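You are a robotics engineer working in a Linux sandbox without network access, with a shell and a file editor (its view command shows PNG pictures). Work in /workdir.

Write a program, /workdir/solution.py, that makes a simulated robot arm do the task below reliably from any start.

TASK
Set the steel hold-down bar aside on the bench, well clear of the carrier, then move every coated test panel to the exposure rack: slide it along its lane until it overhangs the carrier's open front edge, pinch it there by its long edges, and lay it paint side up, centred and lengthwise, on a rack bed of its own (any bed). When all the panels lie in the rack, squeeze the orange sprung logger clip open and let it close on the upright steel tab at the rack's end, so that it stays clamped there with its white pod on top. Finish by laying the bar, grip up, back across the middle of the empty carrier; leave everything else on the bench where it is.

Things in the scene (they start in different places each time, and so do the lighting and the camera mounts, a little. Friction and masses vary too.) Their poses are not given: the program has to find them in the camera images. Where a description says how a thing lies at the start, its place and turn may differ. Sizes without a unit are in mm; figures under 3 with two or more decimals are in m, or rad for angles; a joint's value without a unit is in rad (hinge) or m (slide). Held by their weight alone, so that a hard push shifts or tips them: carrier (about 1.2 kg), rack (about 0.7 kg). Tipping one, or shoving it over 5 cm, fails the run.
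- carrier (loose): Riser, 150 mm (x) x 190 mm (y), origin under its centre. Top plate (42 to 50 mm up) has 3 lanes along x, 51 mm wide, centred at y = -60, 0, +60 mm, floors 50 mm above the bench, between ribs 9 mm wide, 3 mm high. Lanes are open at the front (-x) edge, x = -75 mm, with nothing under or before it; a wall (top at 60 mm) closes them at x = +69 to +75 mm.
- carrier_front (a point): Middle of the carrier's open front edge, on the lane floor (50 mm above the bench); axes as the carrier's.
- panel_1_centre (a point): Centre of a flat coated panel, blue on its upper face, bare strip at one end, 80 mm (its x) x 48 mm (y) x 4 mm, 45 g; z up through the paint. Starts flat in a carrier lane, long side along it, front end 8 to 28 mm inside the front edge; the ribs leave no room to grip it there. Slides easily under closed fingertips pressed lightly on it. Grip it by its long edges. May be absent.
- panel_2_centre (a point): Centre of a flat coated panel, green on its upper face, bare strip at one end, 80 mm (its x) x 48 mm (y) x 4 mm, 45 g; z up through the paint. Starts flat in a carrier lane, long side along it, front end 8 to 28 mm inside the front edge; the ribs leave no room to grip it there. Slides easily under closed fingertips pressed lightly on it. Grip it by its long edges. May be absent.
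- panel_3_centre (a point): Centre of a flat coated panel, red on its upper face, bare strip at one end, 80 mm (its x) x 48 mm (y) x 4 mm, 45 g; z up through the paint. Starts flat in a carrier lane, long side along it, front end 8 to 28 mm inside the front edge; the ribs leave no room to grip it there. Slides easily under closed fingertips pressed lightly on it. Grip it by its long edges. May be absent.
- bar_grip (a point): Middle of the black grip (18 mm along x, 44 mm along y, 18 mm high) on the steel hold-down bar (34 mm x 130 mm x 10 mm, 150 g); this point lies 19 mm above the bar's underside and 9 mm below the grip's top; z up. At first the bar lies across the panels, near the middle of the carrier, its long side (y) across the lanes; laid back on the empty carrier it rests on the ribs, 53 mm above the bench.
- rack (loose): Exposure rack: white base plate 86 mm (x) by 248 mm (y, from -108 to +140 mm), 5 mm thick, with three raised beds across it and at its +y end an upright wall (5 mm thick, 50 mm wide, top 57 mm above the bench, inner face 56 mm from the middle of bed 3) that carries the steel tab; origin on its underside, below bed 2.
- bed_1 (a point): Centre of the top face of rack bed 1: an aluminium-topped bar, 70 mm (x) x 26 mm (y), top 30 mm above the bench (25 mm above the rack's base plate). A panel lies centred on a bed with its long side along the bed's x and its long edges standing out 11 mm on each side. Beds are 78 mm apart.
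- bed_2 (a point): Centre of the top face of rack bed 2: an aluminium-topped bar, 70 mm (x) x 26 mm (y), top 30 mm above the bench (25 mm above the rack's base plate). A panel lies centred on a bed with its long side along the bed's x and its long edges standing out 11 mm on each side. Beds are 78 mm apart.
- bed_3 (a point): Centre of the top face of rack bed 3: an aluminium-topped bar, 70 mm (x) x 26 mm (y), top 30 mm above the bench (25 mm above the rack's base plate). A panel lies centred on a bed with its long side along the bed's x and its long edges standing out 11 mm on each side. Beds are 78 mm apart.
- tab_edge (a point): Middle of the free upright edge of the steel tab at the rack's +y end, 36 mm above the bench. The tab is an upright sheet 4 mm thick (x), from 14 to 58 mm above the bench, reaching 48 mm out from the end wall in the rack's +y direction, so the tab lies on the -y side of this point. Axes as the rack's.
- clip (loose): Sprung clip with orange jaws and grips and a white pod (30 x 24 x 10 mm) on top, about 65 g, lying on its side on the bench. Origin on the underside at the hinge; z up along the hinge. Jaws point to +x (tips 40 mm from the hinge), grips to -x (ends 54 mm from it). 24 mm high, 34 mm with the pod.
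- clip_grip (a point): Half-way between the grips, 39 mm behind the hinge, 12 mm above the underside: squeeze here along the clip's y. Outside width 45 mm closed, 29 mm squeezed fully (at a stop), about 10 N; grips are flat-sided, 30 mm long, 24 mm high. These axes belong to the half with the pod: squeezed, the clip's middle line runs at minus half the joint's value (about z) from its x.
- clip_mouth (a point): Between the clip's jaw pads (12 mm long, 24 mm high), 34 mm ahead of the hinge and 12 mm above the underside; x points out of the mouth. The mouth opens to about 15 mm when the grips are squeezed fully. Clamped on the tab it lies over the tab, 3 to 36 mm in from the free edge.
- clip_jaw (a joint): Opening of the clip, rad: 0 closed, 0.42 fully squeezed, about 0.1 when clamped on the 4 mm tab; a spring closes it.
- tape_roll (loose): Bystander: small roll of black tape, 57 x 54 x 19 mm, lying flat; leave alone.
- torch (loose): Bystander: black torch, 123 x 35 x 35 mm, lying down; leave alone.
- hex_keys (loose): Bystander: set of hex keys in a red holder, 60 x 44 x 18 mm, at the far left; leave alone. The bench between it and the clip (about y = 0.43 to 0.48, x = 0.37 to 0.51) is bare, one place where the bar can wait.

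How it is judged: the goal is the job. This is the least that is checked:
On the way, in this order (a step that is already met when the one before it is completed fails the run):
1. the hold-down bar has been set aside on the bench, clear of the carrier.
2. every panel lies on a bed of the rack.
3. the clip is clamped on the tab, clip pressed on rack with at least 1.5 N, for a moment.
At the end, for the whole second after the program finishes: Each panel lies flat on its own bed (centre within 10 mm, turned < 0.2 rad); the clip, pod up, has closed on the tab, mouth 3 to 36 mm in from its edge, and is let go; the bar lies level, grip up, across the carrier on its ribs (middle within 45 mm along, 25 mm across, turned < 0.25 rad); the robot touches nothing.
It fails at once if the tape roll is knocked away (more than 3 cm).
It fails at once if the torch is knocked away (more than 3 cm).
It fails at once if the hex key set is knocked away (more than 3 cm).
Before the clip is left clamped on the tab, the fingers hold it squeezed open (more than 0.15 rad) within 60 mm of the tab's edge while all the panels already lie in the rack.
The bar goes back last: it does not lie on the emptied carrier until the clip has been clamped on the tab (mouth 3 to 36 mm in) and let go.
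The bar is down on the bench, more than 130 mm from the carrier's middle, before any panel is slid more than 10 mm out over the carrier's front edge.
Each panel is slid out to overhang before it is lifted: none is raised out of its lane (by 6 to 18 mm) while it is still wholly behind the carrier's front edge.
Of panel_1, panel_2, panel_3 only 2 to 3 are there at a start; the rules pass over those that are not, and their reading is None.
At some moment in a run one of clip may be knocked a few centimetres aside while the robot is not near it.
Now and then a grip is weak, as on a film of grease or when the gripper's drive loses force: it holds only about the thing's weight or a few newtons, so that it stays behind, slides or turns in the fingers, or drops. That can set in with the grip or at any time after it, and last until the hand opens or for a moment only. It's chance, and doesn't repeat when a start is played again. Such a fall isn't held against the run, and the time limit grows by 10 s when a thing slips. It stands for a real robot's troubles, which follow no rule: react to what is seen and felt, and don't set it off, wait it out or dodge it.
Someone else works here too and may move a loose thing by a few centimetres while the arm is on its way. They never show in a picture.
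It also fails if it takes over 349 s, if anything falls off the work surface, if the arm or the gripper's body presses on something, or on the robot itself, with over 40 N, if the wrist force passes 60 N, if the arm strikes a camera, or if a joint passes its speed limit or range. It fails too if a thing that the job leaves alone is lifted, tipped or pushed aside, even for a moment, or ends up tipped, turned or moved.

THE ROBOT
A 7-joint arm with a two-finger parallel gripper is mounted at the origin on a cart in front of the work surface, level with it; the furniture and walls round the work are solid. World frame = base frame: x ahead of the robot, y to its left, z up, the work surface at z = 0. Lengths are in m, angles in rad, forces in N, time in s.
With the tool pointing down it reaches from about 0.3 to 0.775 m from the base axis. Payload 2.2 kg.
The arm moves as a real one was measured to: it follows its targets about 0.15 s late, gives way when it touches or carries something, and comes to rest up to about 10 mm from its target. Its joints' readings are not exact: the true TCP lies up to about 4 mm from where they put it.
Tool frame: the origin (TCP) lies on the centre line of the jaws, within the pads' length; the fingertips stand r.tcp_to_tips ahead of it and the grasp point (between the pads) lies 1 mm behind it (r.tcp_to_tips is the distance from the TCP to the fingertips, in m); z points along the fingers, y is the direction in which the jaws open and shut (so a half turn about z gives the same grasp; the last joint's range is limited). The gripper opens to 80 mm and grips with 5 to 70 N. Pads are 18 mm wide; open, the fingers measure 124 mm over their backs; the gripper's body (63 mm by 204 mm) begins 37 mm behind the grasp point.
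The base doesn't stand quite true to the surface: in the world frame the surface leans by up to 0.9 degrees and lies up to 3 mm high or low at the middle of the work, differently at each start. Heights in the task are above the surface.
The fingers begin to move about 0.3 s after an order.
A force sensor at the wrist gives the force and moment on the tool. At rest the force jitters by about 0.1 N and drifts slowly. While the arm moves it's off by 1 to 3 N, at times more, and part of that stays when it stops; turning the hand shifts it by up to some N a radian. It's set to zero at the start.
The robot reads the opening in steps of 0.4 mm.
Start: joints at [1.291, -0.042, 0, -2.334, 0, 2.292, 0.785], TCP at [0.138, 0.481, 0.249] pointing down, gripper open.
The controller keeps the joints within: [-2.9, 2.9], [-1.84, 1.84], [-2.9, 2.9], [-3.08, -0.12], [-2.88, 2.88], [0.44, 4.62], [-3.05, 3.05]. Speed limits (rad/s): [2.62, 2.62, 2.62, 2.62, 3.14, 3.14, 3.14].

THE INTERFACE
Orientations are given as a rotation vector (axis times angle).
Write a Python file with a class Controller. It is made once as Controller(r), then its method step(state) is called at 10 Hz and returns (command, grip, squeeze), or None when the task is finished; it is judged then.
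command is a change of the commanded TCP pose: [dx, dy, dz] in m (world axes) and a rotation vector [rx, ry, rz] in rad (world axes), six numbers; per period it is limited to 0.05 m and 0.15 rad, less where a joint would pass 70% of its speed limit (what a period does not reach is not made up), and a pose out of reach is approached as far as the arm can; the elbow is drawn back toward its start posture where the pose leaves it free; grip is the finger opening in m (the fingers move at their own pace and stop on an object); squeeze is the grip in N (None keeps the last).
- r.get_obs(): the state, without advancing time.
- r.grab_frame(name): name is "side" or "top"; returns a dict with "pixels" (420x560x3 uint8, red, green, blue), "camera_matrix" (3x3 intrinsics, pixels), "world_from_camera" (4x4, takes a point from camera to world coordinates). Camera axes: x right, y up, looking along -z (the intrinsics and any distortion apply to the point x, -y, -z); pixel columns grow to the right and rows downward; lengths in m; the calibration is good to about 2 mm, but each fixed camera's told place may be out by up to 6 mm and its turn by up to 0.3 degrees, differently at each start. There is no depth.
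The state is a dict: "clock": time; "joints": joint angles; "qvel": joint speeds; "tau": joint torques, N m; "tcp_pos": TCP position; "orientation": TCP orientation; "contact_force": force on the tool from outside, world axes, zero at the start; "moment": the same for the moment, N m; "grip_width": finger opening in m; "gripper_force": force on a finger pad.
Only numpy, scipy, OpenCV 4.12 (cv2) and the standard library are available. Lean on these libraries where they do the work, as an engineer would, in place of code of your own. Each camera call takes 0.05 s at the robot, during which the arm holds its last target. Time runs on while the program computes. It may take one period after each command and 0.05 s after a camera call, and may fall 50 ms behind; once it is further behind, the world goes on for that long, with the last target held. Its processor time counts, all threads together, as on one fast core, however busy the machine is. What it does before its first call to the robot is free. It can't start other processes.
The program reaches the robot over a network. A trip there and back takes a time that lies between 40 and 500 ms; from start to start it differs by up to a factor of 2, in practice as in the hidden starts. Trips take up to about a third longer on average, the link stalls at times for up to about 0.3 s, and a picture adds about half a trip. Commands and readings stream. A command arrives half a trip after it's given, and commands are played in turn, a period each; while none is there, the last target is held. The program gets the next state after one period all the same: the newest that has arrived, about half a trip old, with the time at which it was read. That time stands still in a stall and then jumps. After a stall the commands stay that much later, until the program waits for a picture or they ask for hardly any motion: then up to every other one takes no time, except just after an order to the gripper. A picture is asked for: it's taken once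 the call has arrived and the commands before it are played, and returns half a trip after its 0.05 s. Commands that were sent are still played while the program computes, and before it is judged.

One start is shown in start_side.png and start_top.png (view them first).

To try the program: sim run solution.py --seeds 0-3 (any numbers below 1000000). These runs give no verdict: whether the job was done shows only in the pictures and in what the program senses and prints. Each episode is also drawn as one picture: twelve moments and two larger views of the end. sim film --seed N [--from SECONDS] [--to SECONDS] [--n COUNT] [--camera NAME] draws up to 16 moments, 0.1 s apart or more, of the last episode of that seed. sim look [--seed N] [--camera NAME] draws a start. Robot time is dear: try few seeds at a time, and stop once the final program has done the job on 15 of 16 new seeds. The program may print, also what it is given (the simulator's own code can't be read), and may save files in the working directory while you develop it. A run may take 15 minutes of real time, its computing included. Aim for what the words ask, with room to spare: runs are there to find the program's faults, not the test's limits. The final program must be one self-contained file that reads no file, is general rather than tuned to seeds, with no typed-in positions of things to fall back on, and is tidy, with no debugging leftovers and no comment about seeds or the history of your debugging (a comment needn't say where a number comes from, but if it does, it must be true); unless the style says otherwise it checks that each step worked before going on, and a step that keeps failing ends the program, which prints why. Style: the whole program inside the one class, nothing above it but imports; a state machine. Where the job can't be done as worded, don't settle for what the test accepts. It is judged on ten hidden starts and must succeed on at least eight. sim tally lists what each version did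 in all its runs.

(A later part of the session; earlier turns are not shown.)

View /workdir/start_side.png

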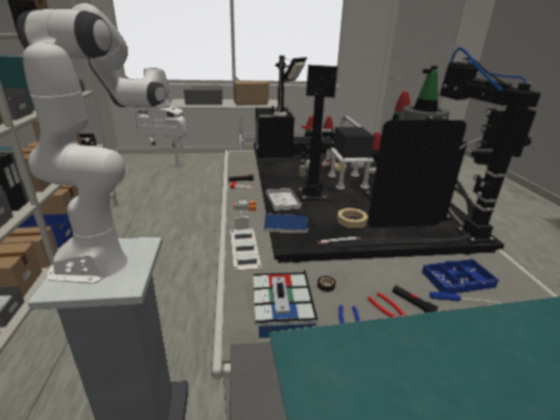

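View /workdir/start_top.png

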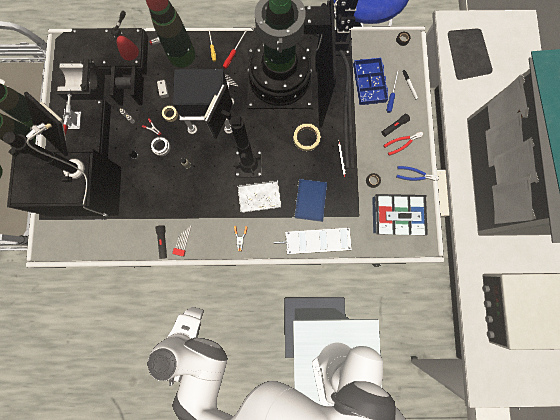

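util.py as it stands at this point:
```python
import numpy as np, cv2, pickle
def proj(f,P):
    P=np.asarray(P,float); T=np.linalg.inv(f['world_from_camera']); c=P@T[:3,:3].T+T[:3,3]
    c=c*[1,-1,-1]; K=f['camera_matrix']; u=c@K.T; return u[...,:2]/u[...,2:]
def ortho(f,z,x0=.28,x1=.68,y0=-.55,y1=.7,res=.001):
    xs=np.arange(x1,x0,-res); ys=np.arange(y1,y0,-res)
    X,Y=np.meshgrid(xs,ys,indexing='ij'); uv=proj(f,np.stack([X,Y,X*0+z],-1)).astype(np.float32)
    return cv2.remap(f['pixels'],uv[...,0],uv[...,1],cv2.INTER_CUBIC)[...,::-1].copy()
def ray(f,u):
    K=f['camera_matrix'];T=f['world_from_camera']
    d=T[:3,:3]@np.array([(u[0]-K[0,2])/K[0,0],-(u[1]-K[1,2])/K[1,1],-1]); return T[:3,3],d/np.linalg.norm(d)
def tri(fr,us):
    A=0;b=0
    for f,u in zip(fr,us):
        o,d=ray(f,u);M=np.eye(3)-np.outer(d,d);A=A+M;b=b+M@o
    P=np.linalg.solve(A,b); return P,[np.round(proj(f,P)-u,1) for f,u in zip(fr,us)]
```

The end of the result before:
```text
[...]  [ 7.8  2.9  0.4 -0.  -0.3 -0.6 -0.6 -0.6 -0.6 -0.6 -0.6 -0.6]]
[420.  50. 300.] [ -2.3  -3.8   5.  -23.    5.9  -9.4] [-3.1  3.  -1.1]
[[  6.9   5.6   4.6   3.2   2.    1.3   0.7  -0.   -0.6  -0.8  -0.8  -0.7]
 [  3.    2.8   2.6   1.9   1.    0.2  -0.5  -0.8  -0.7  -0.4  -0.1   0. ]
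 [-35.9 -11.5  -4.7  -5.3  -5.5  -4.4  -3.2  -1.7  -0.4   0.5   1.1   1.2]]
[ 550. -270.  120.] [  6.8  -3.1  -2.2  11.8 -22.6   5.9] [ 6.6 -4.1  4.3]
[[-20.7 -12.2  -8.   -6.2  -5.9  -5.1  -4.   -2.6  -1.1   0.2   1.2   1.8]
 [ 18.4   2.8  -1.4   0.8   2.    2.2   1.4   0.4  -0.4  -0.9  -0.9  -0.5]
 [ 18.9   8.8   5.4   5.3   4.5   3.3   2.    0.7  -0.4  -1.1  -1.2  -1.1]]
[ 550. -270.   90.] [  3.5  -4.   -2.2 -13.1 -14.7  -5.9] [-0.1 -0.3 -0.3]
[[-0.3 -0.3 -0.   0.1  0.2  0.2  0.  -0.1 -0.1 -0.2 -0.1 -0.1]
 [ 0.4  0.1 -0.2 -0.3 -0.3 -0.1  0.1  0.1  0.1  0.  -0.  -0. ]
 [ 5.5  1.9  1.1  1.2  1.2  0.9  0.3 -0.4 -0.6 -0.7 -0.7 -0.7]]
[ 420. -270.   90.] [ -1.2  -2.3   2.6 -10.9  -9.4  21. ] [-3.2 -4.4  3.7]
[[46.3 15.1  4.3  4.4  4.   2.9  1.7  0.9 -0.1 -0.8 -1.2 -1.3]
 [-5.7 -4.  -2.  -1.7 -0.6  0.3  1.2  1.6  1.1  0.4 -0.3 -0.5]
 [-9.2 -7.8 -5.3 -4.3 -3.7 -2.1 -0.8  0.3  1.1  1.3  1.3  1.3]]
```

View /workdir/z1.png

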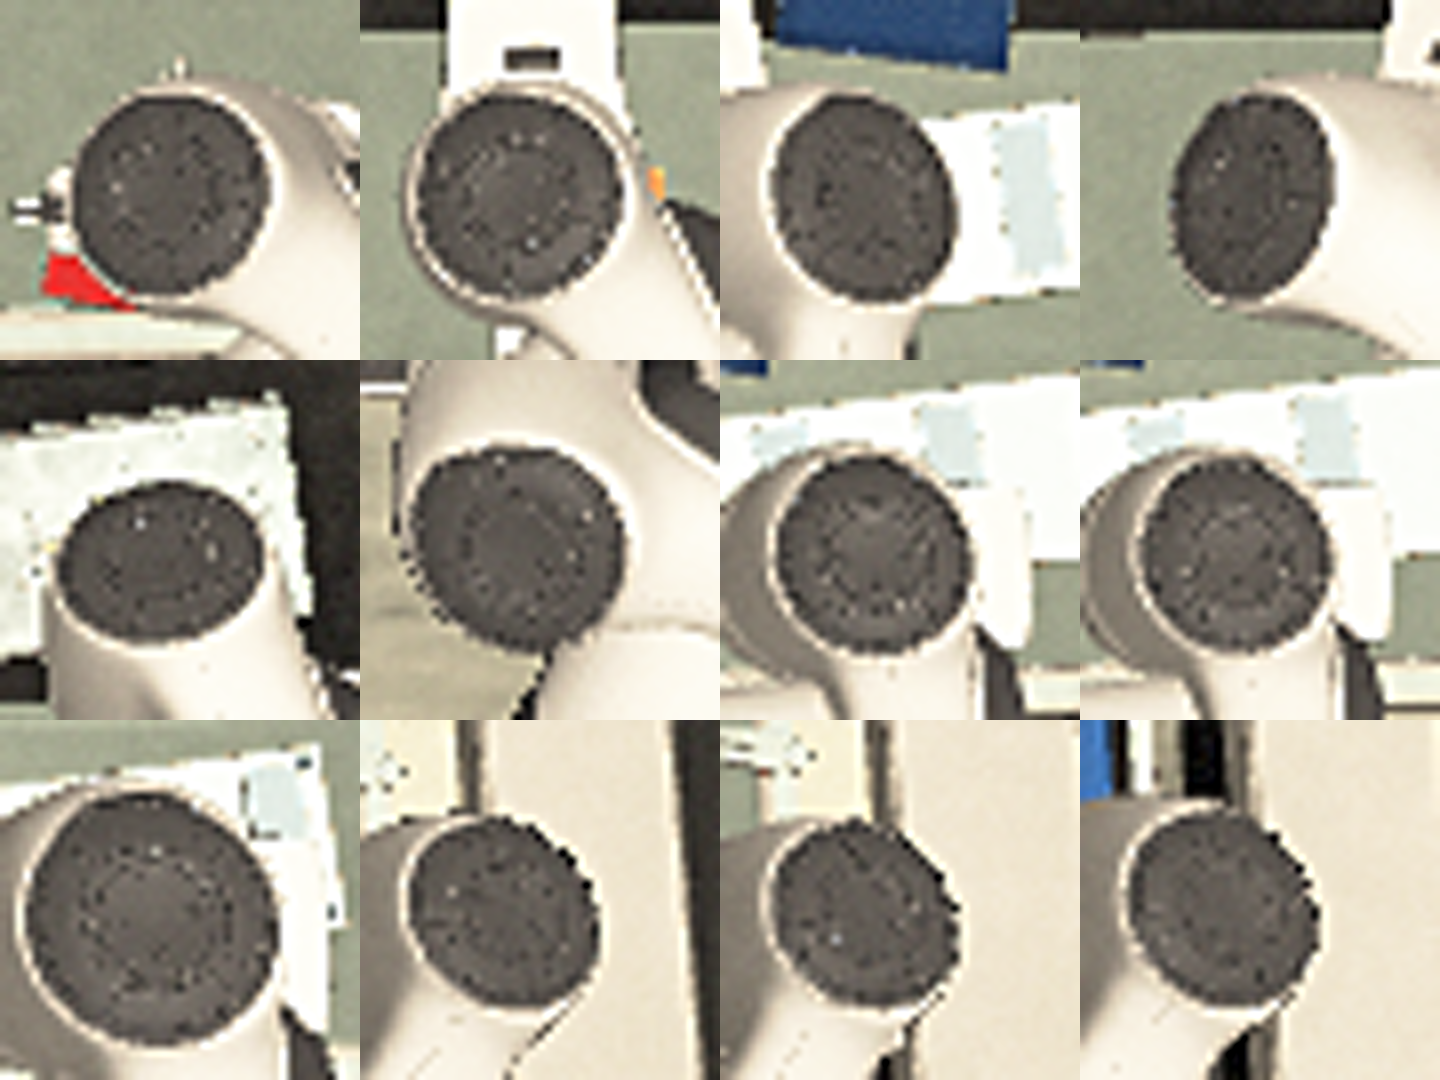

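```bash
cd /workdir; cat > capfit.py <<'E'
from util import *
from scipy.spatial.transform import Rotation as Rot
from scipy.optimize import least_squares
from scipy.ndimage import map_coordinates
import glob
np.set_printoptions(precision=4,suppress=True,linewidth=200)
DH=[(0,.333,0),(0,0,-1),(0,.316,1),(.0825,0,1),(-.0825,.384,-1),(0,0,1),(.088,0,1)]
def fk(q):
    T=np.eye(4);out=[]
    for (a,d,al),t in zip(DH,q):
        A=np.eye(4);A[:3,:3]=Rot.from_euler('XZ',[al*np.pi/2,t]).as_matrix();A[:3,3]=[a,0,0]+d*A[:3,2];T=T@A;out.append(T)
    return out
sets=[pickle.load(open(p,'rb'))[1] for p in ('data/probe2.pkl','data/probe3.pkl')]
for i in range(2,14):
    o,fr=pickle.load(open('data/start%02d.pkl'%i,'rb')); sets.append([(o,fr)])
o=sets[1][3][0]; T=fk(o['joints'])[6]; print(T[:3,3]+.2104*T[:3,2],o['tcp_pos'])
def wrist(o):
    q=o['joints'].copy();q[6]=0;return fk(q)[6]
th=np.linspace(0,2*np.pi,48,endpoint=False)
def ring(c,T,r):
    P=np.stack([np.outer(np.cos(th),r),np.outer(np.sin(th),r),np.zeros((48,len(r)))],-1)
    P=P@Rot.from_rotvec([c[3],c[4],0]).as_matrix().T+c[:3]
    return P@T[:3,:3].T+T[:3,3]
def cam(f,d):
    W=f['world_from_camera'].copy();W[:3,:3]=Rot.from_rotvec(d[3:]).as_matrix()@W[:3,:3];W[:3,3]+=d[:3];return dict(f,world_from_camera=W)
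c=np.array([0,0,-.08,0,0,.036]);D=np.zeros((len(sets),6))
for it in range(5):
    obs=[]
    for k,S in enumerate(sets):
        for o,fr in S:
            f=cam(fr[0],D[k]);T=wrist(o);r=c[5]+np.arange(-.012,.012,.0005)*(1 if it<2 else .5)
            uv=proj(f,ring(c,T,r));g=map_coordinates(f['pixels'].mean(2),[uv[...,1],uv[...,0]],order=1)
            cen=proj(f,ring(c,T,np.array([.01,.02])));dark=np.median(map_coordinates(f['pixels'].mean(2),[cen[...,1],cen[...,0]],order=1))
            pts=[]
            for gi,u in zip(g,uv):
                hi=np.median(gi[-6:])
                if hi<dark+40 or gi[0]>dark+30: continue
                lv=(hi+dark)/2;j=np.argmax(gi>lv)
                if j==0: continue
                t=(lv-gi[j-1])/(gi[j]-gi[j-1]);pts.append(u[j-1]+t*(u[j]-u[j-1]))
            if len(pts)>15: obs.append((k,fr[0],T,np.array(pts)))
    def rad(c,f,T,pts):
        W=f['world_from_camera'];K=f['camera_matrix']
        d=np.c_[(pts[:,0]-K[0,2])/K[0,0],-(pts[:,1]-K[1,2])/K[1,1],-np.ones(len(pts))]@W[:3,:3].T
        n=T[:3,:3]@Rot.from_rotvec([c[3],c[4],0]).as_matrix()[:,2];C=T[:3,:3]@c[:3]+T[:3,3]
        P=W[:3,3]+d*((C-W[:3,3])@n/(d@n))[:,None];return (np.linalg.norm(P-C,axis=1)-c[5]),(P-C)/np.linalg.norm(P-C,axis=1)[:,None]
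    def res(x):
        D=x[6:].reshape(-1,6)
        return np.concatenate([rad(x,cam(f,D[k]),T,p)[0]/.002 for k,f,T,p in obs]+[(D/np.r_[[.0035]*3,[.003]*3]).ravel()])
    x=least_squares(res,np.r_[c,D.ravel()],loss='soft_l1',x_scale=.001).x;c=x[:6];D=x[6:].reshape(-1,6);print(c,len(obs))
print(D*1e3)
for k,f,T,p in obs[:22]:
    r,n=rad(c,cam(f,D[k]),T,p);off=np.linalg.lstsq(n[:,:2],r,rcond=None)[0]
    print(k,T[:3,3],len(p),'rms %.2f'%(r.std()*1e3),'mean %.2f'%(r.mean()*1e3),(off*1e3).round(2))
E
python3 capfit.py
```

```text
[0.438  0.2488 0.1716] [0.438  0.2491 0.1708]
[ 0.0003 -0.0004 -0.0732 -0.0154 -0.1514  0.0341] 34
[-0.     -0.0003 -0.0732 -0.0092 -0.1611  0.0341] 34
[-0.0003 -0.0002 -0.0731 -0.0022 -0.1551  0.0341] 34
[-0.0003 -0.0002 -0.0731 -0.0025 -0.1547  0.0341] 34
[-0.0003 -0.0002 -0.0731 -0.0022 -0.1548  0.0341] 34
[[-2.6796 -0.9688 -0.2305 -0.3308  0.641   2.3271]
 [ 0.5508 -3.1995  3.4365 -3.5142 -3.7833 -1.17  ]
 [-1.9102 -0.7103 -0.9764 -0.9442  1.0048  0.4777]
 [ 0.5287  1.8667  0.6581  1.1602  0.0125 -0.4045]
 [ 0.9281 -2.2979 -0.223  -1.2722 -0.4059  0.1445]
 [-0.8643 -0.5327 -0.1103 -0.3802  0.5202  0.2598]
 [ 1.7749  0.92    0.0633  0.4505 -0.8559 -0.5174]
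 [ 2.2366  1.6758  0.3803  1.1576 -0.8878 -0.6859]
 [ 0.6729  1.4548 -0.2613  0.7222 -0.3069 -0.3621]
 [-2.7868 -2.1727  0.036  -1.2241  1.8594  0.7127]
 [-0.145  -0.4057 -0.2612 -0.4492  0.2974  0.0676]
 [ 4.5891  0.9451 -0.7532  0.3445 -2.1266 -0.7031]
 [ 0.2677 -1.9272 -0.1558 -1.1682 -0.0299  0.173 ]
 [-3.0053 -1.7585 -0.2859 -1.1859  1.7931  0.7692]]
0 [0.1379 0.4799 0.4595] 46 rms 0.81 mean -0.10 [0.24 0.21]
0 [ 0.4376 -0.2673  0.3403] 48 rms 0.69 mean -0.08 [ 0.13 -0.22]
0 [ 0.439  -0.2688  0.3384] 47 rms 0.78 mean -0.10 [0.06 0.34]
0 [ 0.4406 -0.2689  0.3376] 48 rms 0.87 mean 0.13 [-0.   -0.06]
0 [ 0.4402 -0.2695  0.3376] 46 rms 0.87 mean 0.15 [ 0.17 -0.06]
0 [0.4327 0.0495 0.3117] 47 rms 0.91 mean 0.06 [-0.22 -0.07]
0 [0.4326 0.0499 0.3116] 47 rms 0.76 mean 0.08 [-0.25 -0.06]
0 [0.4453 0.2871 0.3321] 45 rms 0.79 mean -0.00 [0.01 0.15]
0 [0.4459 0.2877 0.3313] 44 rms 0.82 mean 0.04 [ 0.08 -0.04]
1 [0.1379 0.4799 0.4595] 46 rms 0.87 mean 0.03 [ 0.27 -0.13]
1 [0.422  0.4508 0.33  ] 41 rms 0.74 mean -0.23 [-0.48  0.42]
1 [0.4386 0.2485 0.3425] 36 rms 1.40 mean -0.00 [0.29 0.76]
1 [0.4388 0.1667 0.3653] 48 rms 0.75 mean 0.07 [-0.37  0.35]
1 [0.4397 0.3325 0.365 ] 48 rms 0.62 mean -0.57 [-0.15 -0.09]
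1 [0.5115 0.2516 0.3689] 48 rms 0.94 mean -0.33 [ 0.36 -1.  ]
1 [0.346  0.248  0.3686] 45 rms 1.17 mean 0.64 [-0.22  0.35]
1 [0.422  0.0495 0.2995] 37 rms 0.91 mean 0.32 [ 0.15 -0.24]
1 [0.4207 0.0498 0.2706] 40 rms 1.10 mean 0.34 [ 0.17 -0.31]
1 [0.4199 0.0507 0.5124] 39 rms 0.87 mean 0.39 [0.34 0.1 ]
1 [ 0.5511 -0.2716  0.3301] 46 rms 0.65 mean -0.24 [ 0.02 -0.04]
1 [ 0.5498 -0.27    0.3005] 45 rms 0.92 mean -0.07 [0.06 0.05]
1 [ 0.4179 -0.2696  0.3025] 44 rms 1.06 mean 0.06 [0.07 0.15]
```

```bash
cd /workdir; mkdir -p parts; cat > parts/a_head.py <<'E'
from collections import deque

import cv2
import numpy as np
from scipy.ndimage import map_coordinates
from scipy.optimize import least_squares
from scipy.spatial.transform import Rotation


class Controller:
    """Moves the test panels from the carrier to the rack, clamps the clip on, puts the bar back.

    A state machine: each state_* method is a generator that yields once per control period and
    returns the name of the next state. Things are found by fitting box models to the pictures.
    A thing's pose is (x, y, height above the bench, roll, pitch, yaw).
    """

    class Failed(Exception):
        """A step did not work; the argument says why."""

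    PANELS = ("blue", "green", "red")
    LANES = (-0.06, 0.0, 0.06)
    BEDS = (-0.078, 0.0, 0.078)

    # Boxes of each thing in mm: x0, x1, y0, y1, z0, z1, material and, optionally, a turn about z.
    SHAPES = {
        "carrier": [(-63, 69, -88, 88, 0, 42, "navy"), (-75, 75, -95, 95, 42, 50, "white"),
                    (69, 75, -95, 95, 50, 60, "black")]
                   + [(-75, 69, y - 4.5, y + 4.5, 50, 53, "black") for y in (-90, -30, 30, 90)],
        "rack": [(-43, 43, -108, 140, 0, 5, "white"), (-25, 25, 134, 139, 5, 57, "steel"),
                 (-2, 2, 139, 187, 14, 58, "steel")]
                + [(-35, 35, y - 13, y + 13, 5, 27, "black") for y in (-78, 0, 78)]
                + [(-35, 35, y - 13, y + 13, 27, 30, "aluminium") for y in (-78, 0, 78)],
        "bar": [(-17, 17, -65, 65, 0, 10, "steel"), (-9, 9, -22, 22, 10, 28, "black")],
        "clip": [(-54, -24, 8, 14, 0, 24, "orange", -0.21), (-54, -24, -14, -8, 0, 24, "orange", 0.21),
                 (-24, 28, -8, 8, 0, 24, "steel"), (28, 40, -7, 7, 0, 24, "orange"),
                 (-15, 15, -12, 12, 24, 34, "white")],
        **{paint: [(-40, -22, -24, 24, 0, 4, "aluminium"), (-22, 40, -24, 24, 0, 4, paint)]
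           for paint in PANELS},
    }
    FACES = np.array([[0, 1, 3, 2], [4, 6, 7, 5], [0, 4, 5, 1], [2, 3, 7, 6], [0, 2, 6, 4], [1, 5, 7, 3]])
    # Rough colour of an upward face, as a multiple of the bench's brightness.
    COLOURS = {"white": (1.55, 1.55, 1.55), "aluminium": (1.5, 1.5, 1.5), "steel": (1.35, 1.35, 1.4),
               "black": (0.3, 0.3, 0.3), "navy": (0.25, 0.4, 0.75), "orange": (1.7, 1.05, 0.4),
               "red": (1.45, 0.35, 0.35), "green": (0.5, 1.0, 0.65), "blue": (0.35, 0.65, 1.25)}
    # Patches by which a thing is recognised, in mm: x0, x1, y0, y1, z, look ("-": anything but).
    PATCHES = {
        "carrier": [(x0, x1, y, y, 53, "dark") for y in (-90, -30, 30, 90) for x0, x1 in ((-72, -40), (35, 70))]
                   + [(44, 62, y - 18, y + 18, 53, "light") for y in (-60, 0, 60)]
                   + [(72, 72, -85, 85, 60, "dark"), (-92, -84, -90, 90, 53, "-dark")],
        "rack": [(-38, 38, y0, y1, 5, "light") for y0, y1 in ((-44, -34), (34, 44), (108, 122))]
                + [(x, x, -100, 130, 5, "light") for x in (-39, 39)]
                + [(x, x, -100, 130, 5, "-light") for x in (-50, 50)]
                + [(-38, 38, -120, -116, 5, "-light"), (12, 38, 148, 160, 5, "-light"),
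                   (-38, -12, 148, 160, 5, "-light")],
        "bar": [(-6, 6, y0, y1, 28, "dark") for y0, y1 in ((-19, -8), (-6, 6), (8, 19))]
               + [(x, x, y0, y1, 10, "light") for x in (-12, 12) for y0, y1 in ((-60, -32), (32, 60))],
        "clip": [(-49, -40, 18, 20, 24, "orange"), (-49, -40, -20, -18, 24, "orange"),
                 (-35, -26, 15, 17, 24, "orange"), (-35, -26, -17, -15, 24, "orange"),
                 (32, 37, -3, 3, 24, "orange"), (-10, 10, -8, 8, 34, "light")],
        **{paint: [(x0, x1, y0, y1, 4, paint) for x0, x1 in ((-17, 6), (12, 35)) for y0, y1 in ((-19, -5), (5, 19))]
                  + [(-15, 35, y, y, 4, "-" + paint) for y in (-31, 31)]
                  + [(47, 47, -20, 20, 4, "-" + paint), (-36, -28, -18, 18, 4, "light")]
           for paint in PANELS},
    }
    WORK_AREA = ((0.36, 0.70), (-0.42, 0.66))
    BLUR = {"top": 0.75, "side": 1.1}

    # The arm's links (modified Denavit-Hartenberg: a, d, twist in quarter turns).
    LINKS = ((0, 0.333, 0), (0, 0, -1), (0, 0.316, 1), (0.0825, 0, 1), (-0.0825, 0.384, -1), (0, 0, 1), (0.088, 0, 1))
    # The dark, slanted disc that caps the last joint: the top camera's calibration mark.
    CAP_OFFSET, CAP_SLANT, CAP_RADIUS = -0.0731, -0.155, 0.0341

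E
cat > parts/c_vision.py <<'E'
    # ------------------------------------------------------------------ cameras and calibration

    def camera(self, name, correction):
        """Projection matrix of a camera from world coordinates, with a correction of its told pose."""
        intrinsics, told = self.told[name]
        turn = Rotation.from_rotvec(correction[3:]).as_matrix() @ told[:3, :3]
        return intrinsics @ np.diag([1, -1, -1]) @ turn.T @ np.c_[np.eye(3), -told[:3, 3] - correction[:3]]

    @staticmethod
    def world_from_bench(lean):
        shear = np.eye(4)
        shear[2] = lean[1], lean[2], 1, lean[0] - 0.45 * lean[1]
        return shear

    @staticmethod
    def project(matrix, points):
        image = points @ matrix[:, :3].T + matrix[:, 3]
        return image[..., :2] / image[..., 2:]

    @staticmethod
    def unproject(matrix, pixel, height):
        """The point at a given height that is seen at a pixel."""
        x, y, w = np.linalg.solve(np.c_[matrix[:, :2], matrix[:, 2] * height + matrix[:, 3]], [*pixel, 1])
        return np.array([x / w, y / w, height])

    def view(self, name):
        """Projection matrix of a calibrated camera from bench coordinates."""
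        correction = self.calibration[:6] if name == "top" else self.calibration[6:12]
        return self.camera(name, correction) @ self.world_from_bench(self.calibration[12:])

    def calibrate(self):
        """Fit both cameras' pose errors and the bench's lean to all that was seen and touched."""
        spread = np.r_[[0.0035] * 3, [0.003] * 3, [0.0035] * 3, [0.003] * 3, 0.003, 0.008, 0.008]

        def residuals(x):
            top, side, bench = self.camera("top", x[:6]), self.camera("side", x[6:12]), self.world_from_bench(x[12:])
            out = [x / spread]
            out += [(self.project(top, point) - pixel) / 0.25 for point, pixel in self.cap_sightings.values()]
            out += [(self.project(side @ bench, self.unproject(top @ bench, in_top, height)) - in_side) / 0.25
                    for height, in_top, in_side in self.ties.values()]
            out += [[(bench[2] @ [px, py, 0, 1] - pz) / 0.0007] for px, py, pz in self.touches]
            return np.concatenate(out)

        self.calibration = least_squares(residuals, self.calibration, x_scale=spread, loss="soft_l1",
                                         f_scale=2, max_nfev=8).x

    def link_frames(self, joints):
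        frames, frame = [], np.eye(4)
        for (a, d, twist), angle in zip(self.LINKS, joints):
            link = np.eye(4)
            link[:3, :3] = Rotation.from_euler("XZ", [twist * np.pi / 2, angle]).as_matrix()
            link[:3, 3] = [a, 0, 0] + d * link[:3, 2]
            frame = frame @ link
            frames.append(frame)
        return frames

    def sight_cap(self, pixels):
        """Measure the wrist's cap in a top picture and note it for the calibration."""
        wrist = self.link_frames(np.r_[self.obs["joints"][:6], 0])[6]
        centre = wrist[:3, 3] + self.CAP_OFFSET * wrist[:3, 2]
        axes = (wrist[:3, :3] @ Rotation.from_rotvec([0, self.CAP_SLANT, 0]).as_matrix())[:, :2]
        angles = np.linspace(0, 2 * np.pi, 48, endpoint=False)
        rays = np.c_[np.cos(angles), np.sin(angles)]
        matrix, grey, shift = self.camera("top", self.calibration[:6]), pixels.mean(2), np.zeros(2)

        def sample(radii):
            uv = self.project(matrix, centre + (shift + rays[:, None] * radii[:, None]) @ axes.T)
            return map_coordinates(grey, [uv[..., 1], uv[..., 0]], order=1)

        for reach in (0.014, 0.008, 0.006):
            offsets = np.linspace(-reach, reach, 49)
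            dark, profiles = np.median(sample(np.array([0.01, 0.02]))), sample(self.CAP_RADIUS + offsets)
            outside = np.median(profiles[:, -12:], axis=1)
            good = (outside > dark + 40) & (profiles[:, 0] < dark + 30)
            if good.sum() < 24:
                return
            edges = offsets[np.argmax(profiles > (outside[:, None] + dark) / 2, axis=1)] - reach / 48
            circle = least_squares(lambda s: rays[good] @ s - edges[good], np.zeros(2), loss="soft_l1", f_scale=0.001)
            shift = shift + circle.x
        if np.median(np.abs(circle.fun)) < 0.0012:
            self.cap_sightings[tuple(np.round(centre / 0.05))] = centre, self.project(matrix, centre + axes @ shift)

    def arm_mask(self, name):
        """The pixels of a camera that the arm does not cover."""
        matrix = self.camera(name, self.calibration[:6] if name == "top" else self.calibration[6:12])
        frames = self.link_frames(self.obs["joints"])
        free = np.ones(self.pictures[name].shape[:2], np.uint8)
        ball = np.array([(x, y, z) for x in (-1, 0, 1) for y in (-1, 0, 1) for z in (-1, 0, 1) if x or y or z])
        ball = ball / np.linalg.norm(ball, axis=1)[:, None]

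        def at(link, *point):
            return frames[link][:3, :3] @ point + frames[link][:3, 3]

        hulls = [np.vstack([a + radius * ball, b + radius * ball]) for a, b, radius in (
            (at(1, 0, 0, 0), at(2, 0, 0, 0), 0.09), (at(3, 0, 0, -0.05), at(3, 0, 0, 0.05), 0.09),
            (at(3, 0, 0, 0), at(4, 0, 0, -0.2), 0.075), (at(4, 0, 0.03, -0.2), at(4, 0, 0.08, 0), 0.065),
            (at(4, 0, 0.08, 0), at(4, 0, -0.01, 0), 0.065), (at(5, 0, 0, 0), at(6, 0, 0, 0), 0.06),
            (at(6, 0, 0, -0.04), at(6, 0, 0, 0.09), 0.055))]
        half = self.obs["grip_width"] / 2
        for box in ((-0.032, 0.032, -0.104, 0.104, -0.135, -0.06), (-0.022, 0.022, -0.102, 0.102, -0.06, -0.037),
                    (-0.011, 0.011, half, half + 0.02, -0.04, 0.008), (-0.011, 0.011, -half - 0.02, -half, -0.04, 0.008)):
            hulls.append(Rotation.from_rotvec(self.obs["orientation"]).apply(self.corners(box)) + self.obs["tcp_pos"])
        for hull in hulls:
            cv2.fillConvexPoly(free, cv2.convexHull(np.round(self.project(matrix, hull)).astype(np.int32)), 0)
        return cv2.erode(free, np.ones((3, 3), np.uint8)) > 0

    def take_pictures(self):
        """Take a picture with each camera; the arm must be at rest."""
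        for name in ("top", "side"):
            frame = self.robot.grab_frame(name)
            self.told[name] = frame["camera_matrix"], frame["world_from_camera"]
            pixels = frame["pixels"].astype(np.float32)
            if name == "top":
                self.sight_cap(pixels)
                pixels = cv2.GaussianBlur(pixels, (0, 0), 0.7)
            if name not in self.brightness:
                strip = np.stack(np.meshgrid(np.linspace(0.39, 0.51, 13), np.linspace(-0.1, 0.7, 80), 0), -1)
                u, v = np.round(self.project(self.view(name), strip.reshape(-1, 3))).astype(int).T
                self.brightness[name] = float(np.median(pixels[v, u].mean(1)))
            self.pictures[name] = pixels / self.brightness[name]
        self.calibrate()
        self.unhidden = {name: self.arm_mask(name) for name in self.pictures}

    # ------------------------------------------------------------------ finding things

    @staticmethod
    def corners(box):
        return np.array([(x, y, z) for x in box[0:2] for y in box[2:4] for z in box[4:6]], float)

    @staticmethod
    def point(pose, x, y=0.0, z=0.0):
        """Bench coordinates of a point given in a thing's frame."""
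        return Rotation.from_euler("xyz", pose[3:]).apply([x, y, z]) + pose[:3]

    @staticmethod
    def local(pose, point):
        """A point of the bench's frame in a thing's frame."""
        return Rotation.from_euler("xyz", pose[3:]).inv().apply(point[:3] - pose[:3])

    @staticmethod
    def wrap(angle, period=2 * np.pi):
        return (angle + period / 2) % period - period / 2

    def likeness(self, colours, look):
        """How much (0 to 1) each colour has a look."""
        if look == "light":
            return np.clip((colours.min(-1) - 1.05) / 0.15, 0, 1)
        if look == "dark":
            return np.clip((0.85 - colours.max(-1)) / 0.25, 0, 1)
        hue = np.array(self.COLOURS[look]) / sum(self.COLOURS[look]) - 1 / 3
        tint = colours / (colours.sum(-1, keepdims=True) + 0.05)
        tint = tint - tint.mean(-1, keepdims=True)
        strength = tint @ hue / (hue @ hue)
        aligned = strength * np.linalg.norm(hue) / (np.linalg.norm(tint, axis=-1) + 1e-6)
        return np.clip((strength - 0.3) / 0.3, 0, 1) * np.clip((aligned - 0.86) / 0.06, 0, 1)

    def search(self, name, area, height, yaws, cameras=("top", "side")):
        """The best level pose of a thing in an area, and its score; each spot is read from the first camera that sees it."""
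        step, border = 0.0025, 68
        xs, ys = (np.arange(low - border * step, high + border * step, step) for low, high in area)
        size = len(xs) - 2 * border, len(ys) - 2 * border
        layers, maps, probes = {}, {}, []
        for x0, x1, y0, y1, z, look in self.PATCHES[name]:
            if z not in layers:
                grid = np.stack(np.meshgrid(xs, ys, height + z / 1000, indexing="ij"), -1)[:, :, 0]
                colours, seen = np.zeros(grid.shape, np.float32), np.zeros(grid.shape[:2], bool)
                for camera in cameras[::-1]:
                    uv = self.project(self.view(camera), grid).astype(np.float32)
                    free = cv2.remap(self.unhidden[camera].view(np.uint8), uv, None, cv2.INTER_NEAREST) > 0
                    colours[free] = cv2.remap(self.pictures[camera], uv, None, cv2.INTER_LINEAR)[free]
                    seen |= free
                layers[z] = colours, seen
            if (z, look) not in maps:
                colours, seen = layers[z]
                match = self.likeness(colours, look.lstrip("-"))
                maps[z, look] = np.where(seen, 1 - match if look[0] == "-" else match, 0.5).astype(np.float32)
            spots = [(x, y) for x in np.linspace(x0, x1, 1 + min(int(x1 - x0) // 8 + (x1 > x0), 3))
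                     for y in np.linspace(y0, y1, 1 + min(int(y1 - y0) // 12 + (y1 > y0), 7))]
            probes.append((maps[z, look], np.array(spots) / 1000))
        best = -1.0, None
        for yaw in yaws:
            turn = np.array([[np.cos(yaw), np.sin(yaw)], [-np.sin(yaw), np.cos(yaw)]])
            total = np.zeros(size, np.float32)
            for values, spots in probes:
                for i, j in np.round(spots @ turn / step).astype(int) + border:
                    total += values[i:i + size[0], j:j + size[1]] * np.float32(1 / len(spots))
            total = cv2.blur(total, (3, 3)) / len(probes)
            i, j = np.unravel_index(total.argmax(), size)
            if total[i, j] > best[0]:
                best = float(total[i, j]), np.array([xs[i + border], ys[j + border], height, 0, 0, yaw])
        return best

    def faces(self, name, pose, matrix):
        """A thing's faces that look at a camera: (drawing order, outline in pixels, (thing, material, upward))."""
        eye = -np.linalg.solve(matrix[:, :3], matrix[:, 3])
        boxes = self.boxes[name] @ Rotation.from_euler("xyz", pose[3:]).as_matrix().T + pose[:3]
        outlines, centres = self.project(matrix, boxes), boxes.mean(1)
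        middles = boxes[:, self.FACES].mean(2)
        normals = middles - centres[:, None]
        upward = normals[..., 2] > 0.7 * np.linalg.norm(normals, axis=2)
        distances = np.linalg.norm(centres - eye, axis=1)
        base = self.layer.get(name, 0.0)
        return [((base + self.SHAPES[name][b][4] / 1000, -distances[b]), outlines[b, self.FACES[f]],
                 (name, self.SHAPES[name][b][6], bool(upward[b, f])))
                for b, f in zip(*np.nonzero(((eye - middles) * normals).sum(2) > 0))]

    def render(self, faces, labels, window, camera):
        """The share of each pixel of a window that each label covers, blurred like the camera's picture."""
        fine, (u0, v0, u1, v1) = 4, window
        canvas = np.full(((v1 - v0) * fine, (u1 - u0) * fine), 255, np.uint8)
        for _, outline, label in sorted(faces, key=lambda face: face[0]):
            outline = ((outline - (u0, v0) + 0.5) * fine - 0.5) * 16
            cv2.fillConvexPoly(canvas, np.round(outline).astype(np.int32), labels.get(label, 255), cv2.LINE_8, 4)
        shares = [cv2.resize(cv2.compare(canvas, index, cv2.CMP_EQ), (u1 - u0, v1 - v0), interpolation=cv2.INTER_AREA)
                  for index in range(len(labels))]
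        return cv2.GaussianBlur(np.dstack(shares).astype(np.float32) / 255, (0, 0), self.BLUR[camera])

    def comparison(self, name, pose, camera):
        """Prepare to compare a thing near a pose with a picture.

        Returns a function that draws the thing among its neighbours at the pixels that count, those
        pixels' colours, the background's there, and the expected colour of each label; or None.
        """
        matrix, picture = self.view(camera), self.pictures[camera]
        own = self.faces(name, pose, matrix)
        outline = np.vstack([face[1] for face in own])
        u0, v0 = np.maximum(outline.min(0).astype(int) - 8, 0)
        u1, v1 = np.minimum(outline.max(0).astype(int) + 9, picture.shape[1::-1])
        window = u0, v0, u1, v1
        others = [face for other, at in self.poses.items() if other != name for face in self.faces(other, at, matrix)
                  if (face[1].max(0) > (u0, v0)).all() and (face[1].min(0) < (u1, v1)).all()]
        labels = {label: index for index, label in enumerate(dict.fromkeys(face[2] for face in own + others))}
        shares = self.render(own + others, labels, window, camera)
        mine = shares[..., [label[0] == name for label in labels]].sum(2) > 0.3
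        free, seen = self.unhidden[camera][v0:v1, u0:u1], picture[v0:v1, u0:u1]
        if (mine & free).sum() < max(0.2 * mine.sum(), 15):
            return None
        used = (cv2.dilate(mine.view(np.uint8), np.ones((5, 5), np.uint8)) > 0) & free
        bare = ((cv2.dilate(shares.sum(2), np.ones((3, 3), np.uint8)) < 0.1) & free).astype(np.float32)
        background = ((cv2.GaussianBlur(seen * bare[..., None], (0, 0), 1.5) + 1e-4)
                      / (cv2.GaussianBlur(bare, (0, 0), 1.5)[..., None] + 1e-4))
        expected = np.array([np.multiply(self.COLOURS[material], 1 if upward else 0.6) for _, material, upward in labels])
        return (lambda at: self.render(self.faces(name, at, matrix) + others, labels, window, camera)[used],
                seen[used], background[used], expected)

    def refine(self, name, pose, free=(0, 1, 5), cameras=("top", "side")):
        """Fit the chosen pose coordinates of a thing by drawing it and comparing with the pictures."""
        pose = np.array(pose, float)
        steps = np.array([0.0015, 0.0015, 0.002, 0.05, 0.04, 0.025])
        self.layer = {other: at[2] for other, at in {**self.poses, name: pose}.items()}
        for iteration in range(8):
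            if iteration % 3 == 0:
                comparisons = [c for c in (self.comparison(name, pose, camera) for camera in cameras) if c]
            normal, gradient = np.eye(len(free)) * 0.01, np.zeros(len(free))
            for draw, seen, background, expected in comparisons:
                shares, weights = draw(pose), np.ones((len(seen), 1))
                target = seen - (1 - shares.sum(1, keepdims=True)) * background
                for _ in range(2):
                    colours = np.linalg.solve(shares.T @ (weights * shares) + np.eye(len(expected)),
                                              shares.T @ (weights * target) + expected)
                    error = target - shares @ colours
                    weights = 1 / (1 + (error ** 2).mean(1, keepdims=True) / 0.2 ** 2)
                slopes = []
                for index in free:
                    nudge = np.eye(6)[index] * steps[index]
                    change = (draw(pose + nudge) - draw(pose - nudge)) / 2
                    slopes.append(change @ colours - change.sum(1, keepdims=True) * background)
                slopes = np.array(slopes)
                normal += np.einsum("ipc,jpc->ij", slopes * weights, slopes)
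                gradient += np.einsum("ipc,pc->i", slopes * weights, error)
            update = np.clip(np.linalg.solve(normal, gradient), -2.5, 2.5)
            pose[list(free)] += update * steps[list(free)]
            if np.abs(update).max() < 0.12:
                break
        return pose

E
cat > vt.py <<'E'
from util import *
import time,glob
np.set_printoptions(precision=4,suppress=True,linewidth=200)
src=open('parts/a_head.py').read()+open('parts/c_vision.py').read()
exec(src)
class FR:
    def grab_frame(s,n): return s.fr[0 if n=='top' else 1]
def make(o,fr):
    c=Controller(); c.robot=FR(); c.robot.fr=fr; c.obs=o
    c.told={};c.pictures={};c.brightness={};c.calibration=np.zeros(15);c.cap_sightings={};c.ties={};c.touches=[];c.poses={};c.layer={}
    c.boxes={n:np.array([Rotation.from_euler('z',sum(b[7:])).apply(c.corners(b)/1000) for b in bs]) for n,bs in c.SHAPES.items()}
    c.take_pictures(); return c
def aligned(c,cam,pose,z,ext,res):
    X,Y=np.meshgrid(np.arange(ext[0],-ext[0],-res),np.arange(ext[1],-ext[1],-res),indexing='ij')
    P=Rotation.from_euler('xyz',pose[3:]).apply(np.stack([X,Y,X*0+z],-1).reshape(-1,3))+pose[:3]
    uv=c.project(c.view(cam),P).reshape(*X.shape,2).astype(np.float32)
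    return cv2.remap(c.robot.fr[cam=='side']['pixels'].astype(np.float32)/c.brightness[cam],uv,None,cv2.INTER_NEAREST)
if __name__=='__main__':
  acc={}; allp=[]
  for p in sorted(glob.glob('data/start*.pkl')):
    o,fr=pickle.load(open(p,'rb')); t=time.process_time(); c=make(o,fr); print(p,c.brightness,'%.2f'%(time.process_time()-t))
    for n,h,yaws in (('carrier',0,np.arange(-.6,.6,.07)),('rack',0,np.arange(-.5,.5,.05)),('bar',.054,np.arange(-1.57,1.57,.12)),('clip',0,np.arange(0,6.28,.12))):
        t=time.process_time(); s,pose=c.search(n,c.WORK_AREA,h,yaws); t1=time.process_time(); q=c.refine(n,pose,cameras=('top',)); c.poses[n]=q; t2=time.process_time()
        q2=c.refine(n,q,cameras=('side',))
        if p[-6:-4] in('00','06'): print('  ',n,'%.2f'%s,pose[[0,1,5]],q[[0,1,5]],(q2-q)[[0,1,5]],'%.2f %.2f'%(t1-t,t2-t1))
        else: print('  ',n,'%.2f'%s,(q2-q)[[0,1,5]],end='')
        for cam,qq in (('top',q),('side',q2)):
            z,ext,res={'carrier':(.05,(.1,.12),.0005),'rack':(.03,(.06,.21),.0005),'bar':(.01,(.04,.08),.00025),'clip':(.024,(.07,.04),.0002)}[n]
            acc.setdefault((n,cam),[]).append(aligned(c,cam,qq,z,ext,res))
    print(); allp.append(c.poses)
  pickle.dump(allp,open('data/poses.pkl','wb'))
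  out=np.zeros((1700,1700,3),np.uint8)
  for k,cam in enumerate(('top','side')):
    for n,(y,x) in dict(carrier=(0,0),rack=(420,0),bar=(680,0),clip=(1000,0)).items():
        a=np.clip(np.mean(acc[n,cam],0)*135,0,255)[...,::-1]; out[y:y+a.shape[0],x+850*k:x+850*k+a.shape[1]]=a[:1700-y]
  cv2.imwrite('z1.png',out)
E
OMP_NUM_THREADS=1 OPENBLAS_NUM_THREADS=1 python3 vt.py
```

View /workdir/z1.png

```text
data/start00.pkl {'top': 158.07159423828125, 'side': 109.0} 0.03
   carrier 0.91 [ 0.4875 -0.27   -0.32  ] [ 0.4879 -0.2697 -0.2993] [ 0.0002 -0.002   0.0001] 0.13 0.03
   rack 0.99 [0.445 0.04  0.05 ] [0.4452 0.0376 0.0337] [-0.0007  0.0064 -0.0004] 0.08 0.05
   bar 0.84 [ 0.5075 -0.3975 -1.57  ] [ 0.508  -0.4014 -1.6238] [ 0.0003 -0.0063 -0.1242] 0.08 0.05
   clip 0.69 [0.4275 0.36   3.84  ] [0.4256 0.362  3.7944] [-0.0027  0.0089 -0.0594] 0.11 0.03

data/start01.pkl {'top': 163.1817169189453, 'side': 116.33333587646484} 0.02
   carrier 0.88 [ 0.0071 -0.0039 -0.0166]   rack 0.98 [ 0.0029 -0.0023 -0.0036]   bar 0.80 [ 0.0033 -0.0079 -0.0122]   clip 0.61 [ 0.0048 -0.0052 -0.0558]
data/start02.pkl {'top': 161.86517333984375, 'side': 121.66666412353516} 0.01
   carrier 0.89 [-0.0009 -0.005   0.0032]   rack 0.98 [-0.0024  0.0048 -0.0011]   bar 0.91 [-0.0017 -0.0026  0.0246]   clip 0.70 [-0.0021  0.0044  0.0255]
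data/start03.pkl {'top': 162.5342254638672, 'side': 111.66666412353516} 0.02
   carrier 0.86 [ 0.0008 -0.0073  0.0016]   rack 0.99 [ 0.0027 -0.0088  0.0019]   bar 0.85 [ 0.0016 -0.0069  0.004 ]   clip 0.61 [ 0.0034 -0.0162 -0.0005]
data/start04.pkl {'top': 157.25637817382812, 'side': 129.0} 0.02
   carrier 0.87 [ 0.0051 -0.0041 -0.0047]   rack 0.96 [0.0023 0.0022 0.0168]   bar 0.83 [ 0.0045 -0.0014  0.0132]   clip 0.58 [ 0.0014 -0.0002 -0.0003]
data/start05.pkl {'top': 157.7108154296875, 'side': 129.0} 0.02
   carrier 0.83 [ 0.0017 -0.0078  0.0017]   rack 0.99 [-0.0009  0.003   0.0045]   bar 0.91 [0.0006 0.0149 0.1721]   clip 0.52 [-0.0013  0.0082 -0.0389]
data/start06.pkl {'top': 156.14129638671875, 'side': 129.0} 0.02
   carrier 0.87 [ 0.545  -0.2175 -0.18  ] [ 0.5453 -0.2172 -0.1822] [ 0.0006  0.0048 -0.0129] 0.11 0.02
   rack 0.90 [ 0.43    0.0125 -0.    ] [0.4289 0.0111 0.    ] [ 0.0019  0.0069 -0.0115] 0.07 0.07
   bar 0.79 [ 0.5325 -0.2175 -0.25  ] [ 0.5332 -0.2175 -0.1969] [0.0006 0.0064 0.0004] 0.08 0.02
   clip 0.43 [0.4425 0.26   3.72  ] [0.4433 0.2596 3.7481] [0.0046 0.0141 0.0113] 0.10 0.02

data/start07.pkl {'top': 156.2258758544922, 'side': 128.3333282470703} 0.02
   carrier 0.91 [-0.0062 -0.0033 -0.0031]   rack 0.99 [-0.007  -0.0004  0.0045]   bar 0.86 [0.0203 0.0057 0.2915]   clip 0.50 [-0.0066  0.0033  0.0143]
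data/start08.pkl {'top': 152.53857421875, 'side': 124.0} 0.02
   carrier 0.86 [-0.     -0.0028 -0.0073]   rack 0.98 [0.0004 0.0004 0.0006]   bar 0.84 [ 0.     -0.0024 -0.018 ]   clip 0.58 [ 0.0013 -0.0045  0.038 ]
data/start09.pkl {'top': 157.02920532226562, 'side': 128.3333282470703} 0.02
   carrier 0.92 [-0.005   0.0041 -0.009 ]   rack 0.97 [-0.0063  0.0073 -0.0057]   bar 0.81 [-0.0011 -0.0059 -0.0807]   clip 0.57 [-0.0066  0.0017 -0.0038]
data/start10.pkl {'top': 158.9237060546875, 'side': 113.0} 0.02
   carrier 0.91 [ 0.0005  0.0012 -0.0064]   rack 0.98 [-0.0008  0.0066 -0.0006]   bar 0.86 [0.0006 0.0044 0.0076]   clip 0.68 [-0.0012  0.014  -0.0332]
data/start11.pkl {'top': 161.96539306640625, 'side': 110.0} 0.02
   carrier 0.92 [0.0026 0.     0.0116]   rack 0.89 [ 0.0008  0.0053 -0.0009]   bar 0.90 [0.0023 0.0018 0.0042]   clip 0.71 [ 0.0004 -0.0029  0.0287]
data/start12.pkl {'top': 150.19619750976562, 'side': 128.3333282470703} 0.02
   carrier 0.89 [-0.002  0.005  0.016]   rack 0.98 [-0.0047  0.0053  0.0019]   bar 0.86 [-0.0018  0.0041  0.0236]   clip 0.67 [-0.0071 -0.0027  0.0041]
data/start13.pkl {'top': 157.8729705810547, 'side': 126.0} 0.02
   carrier 0.80 [-0.0045 -0.0022 -0.0162]   rack 0.97 [-0.006   0.0061  0.002 ]   bar 0.86 [-0.0062 -0.0026 -0.0005]   clip 0.61 [-0.0031  0.0053 -0.0003]
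```

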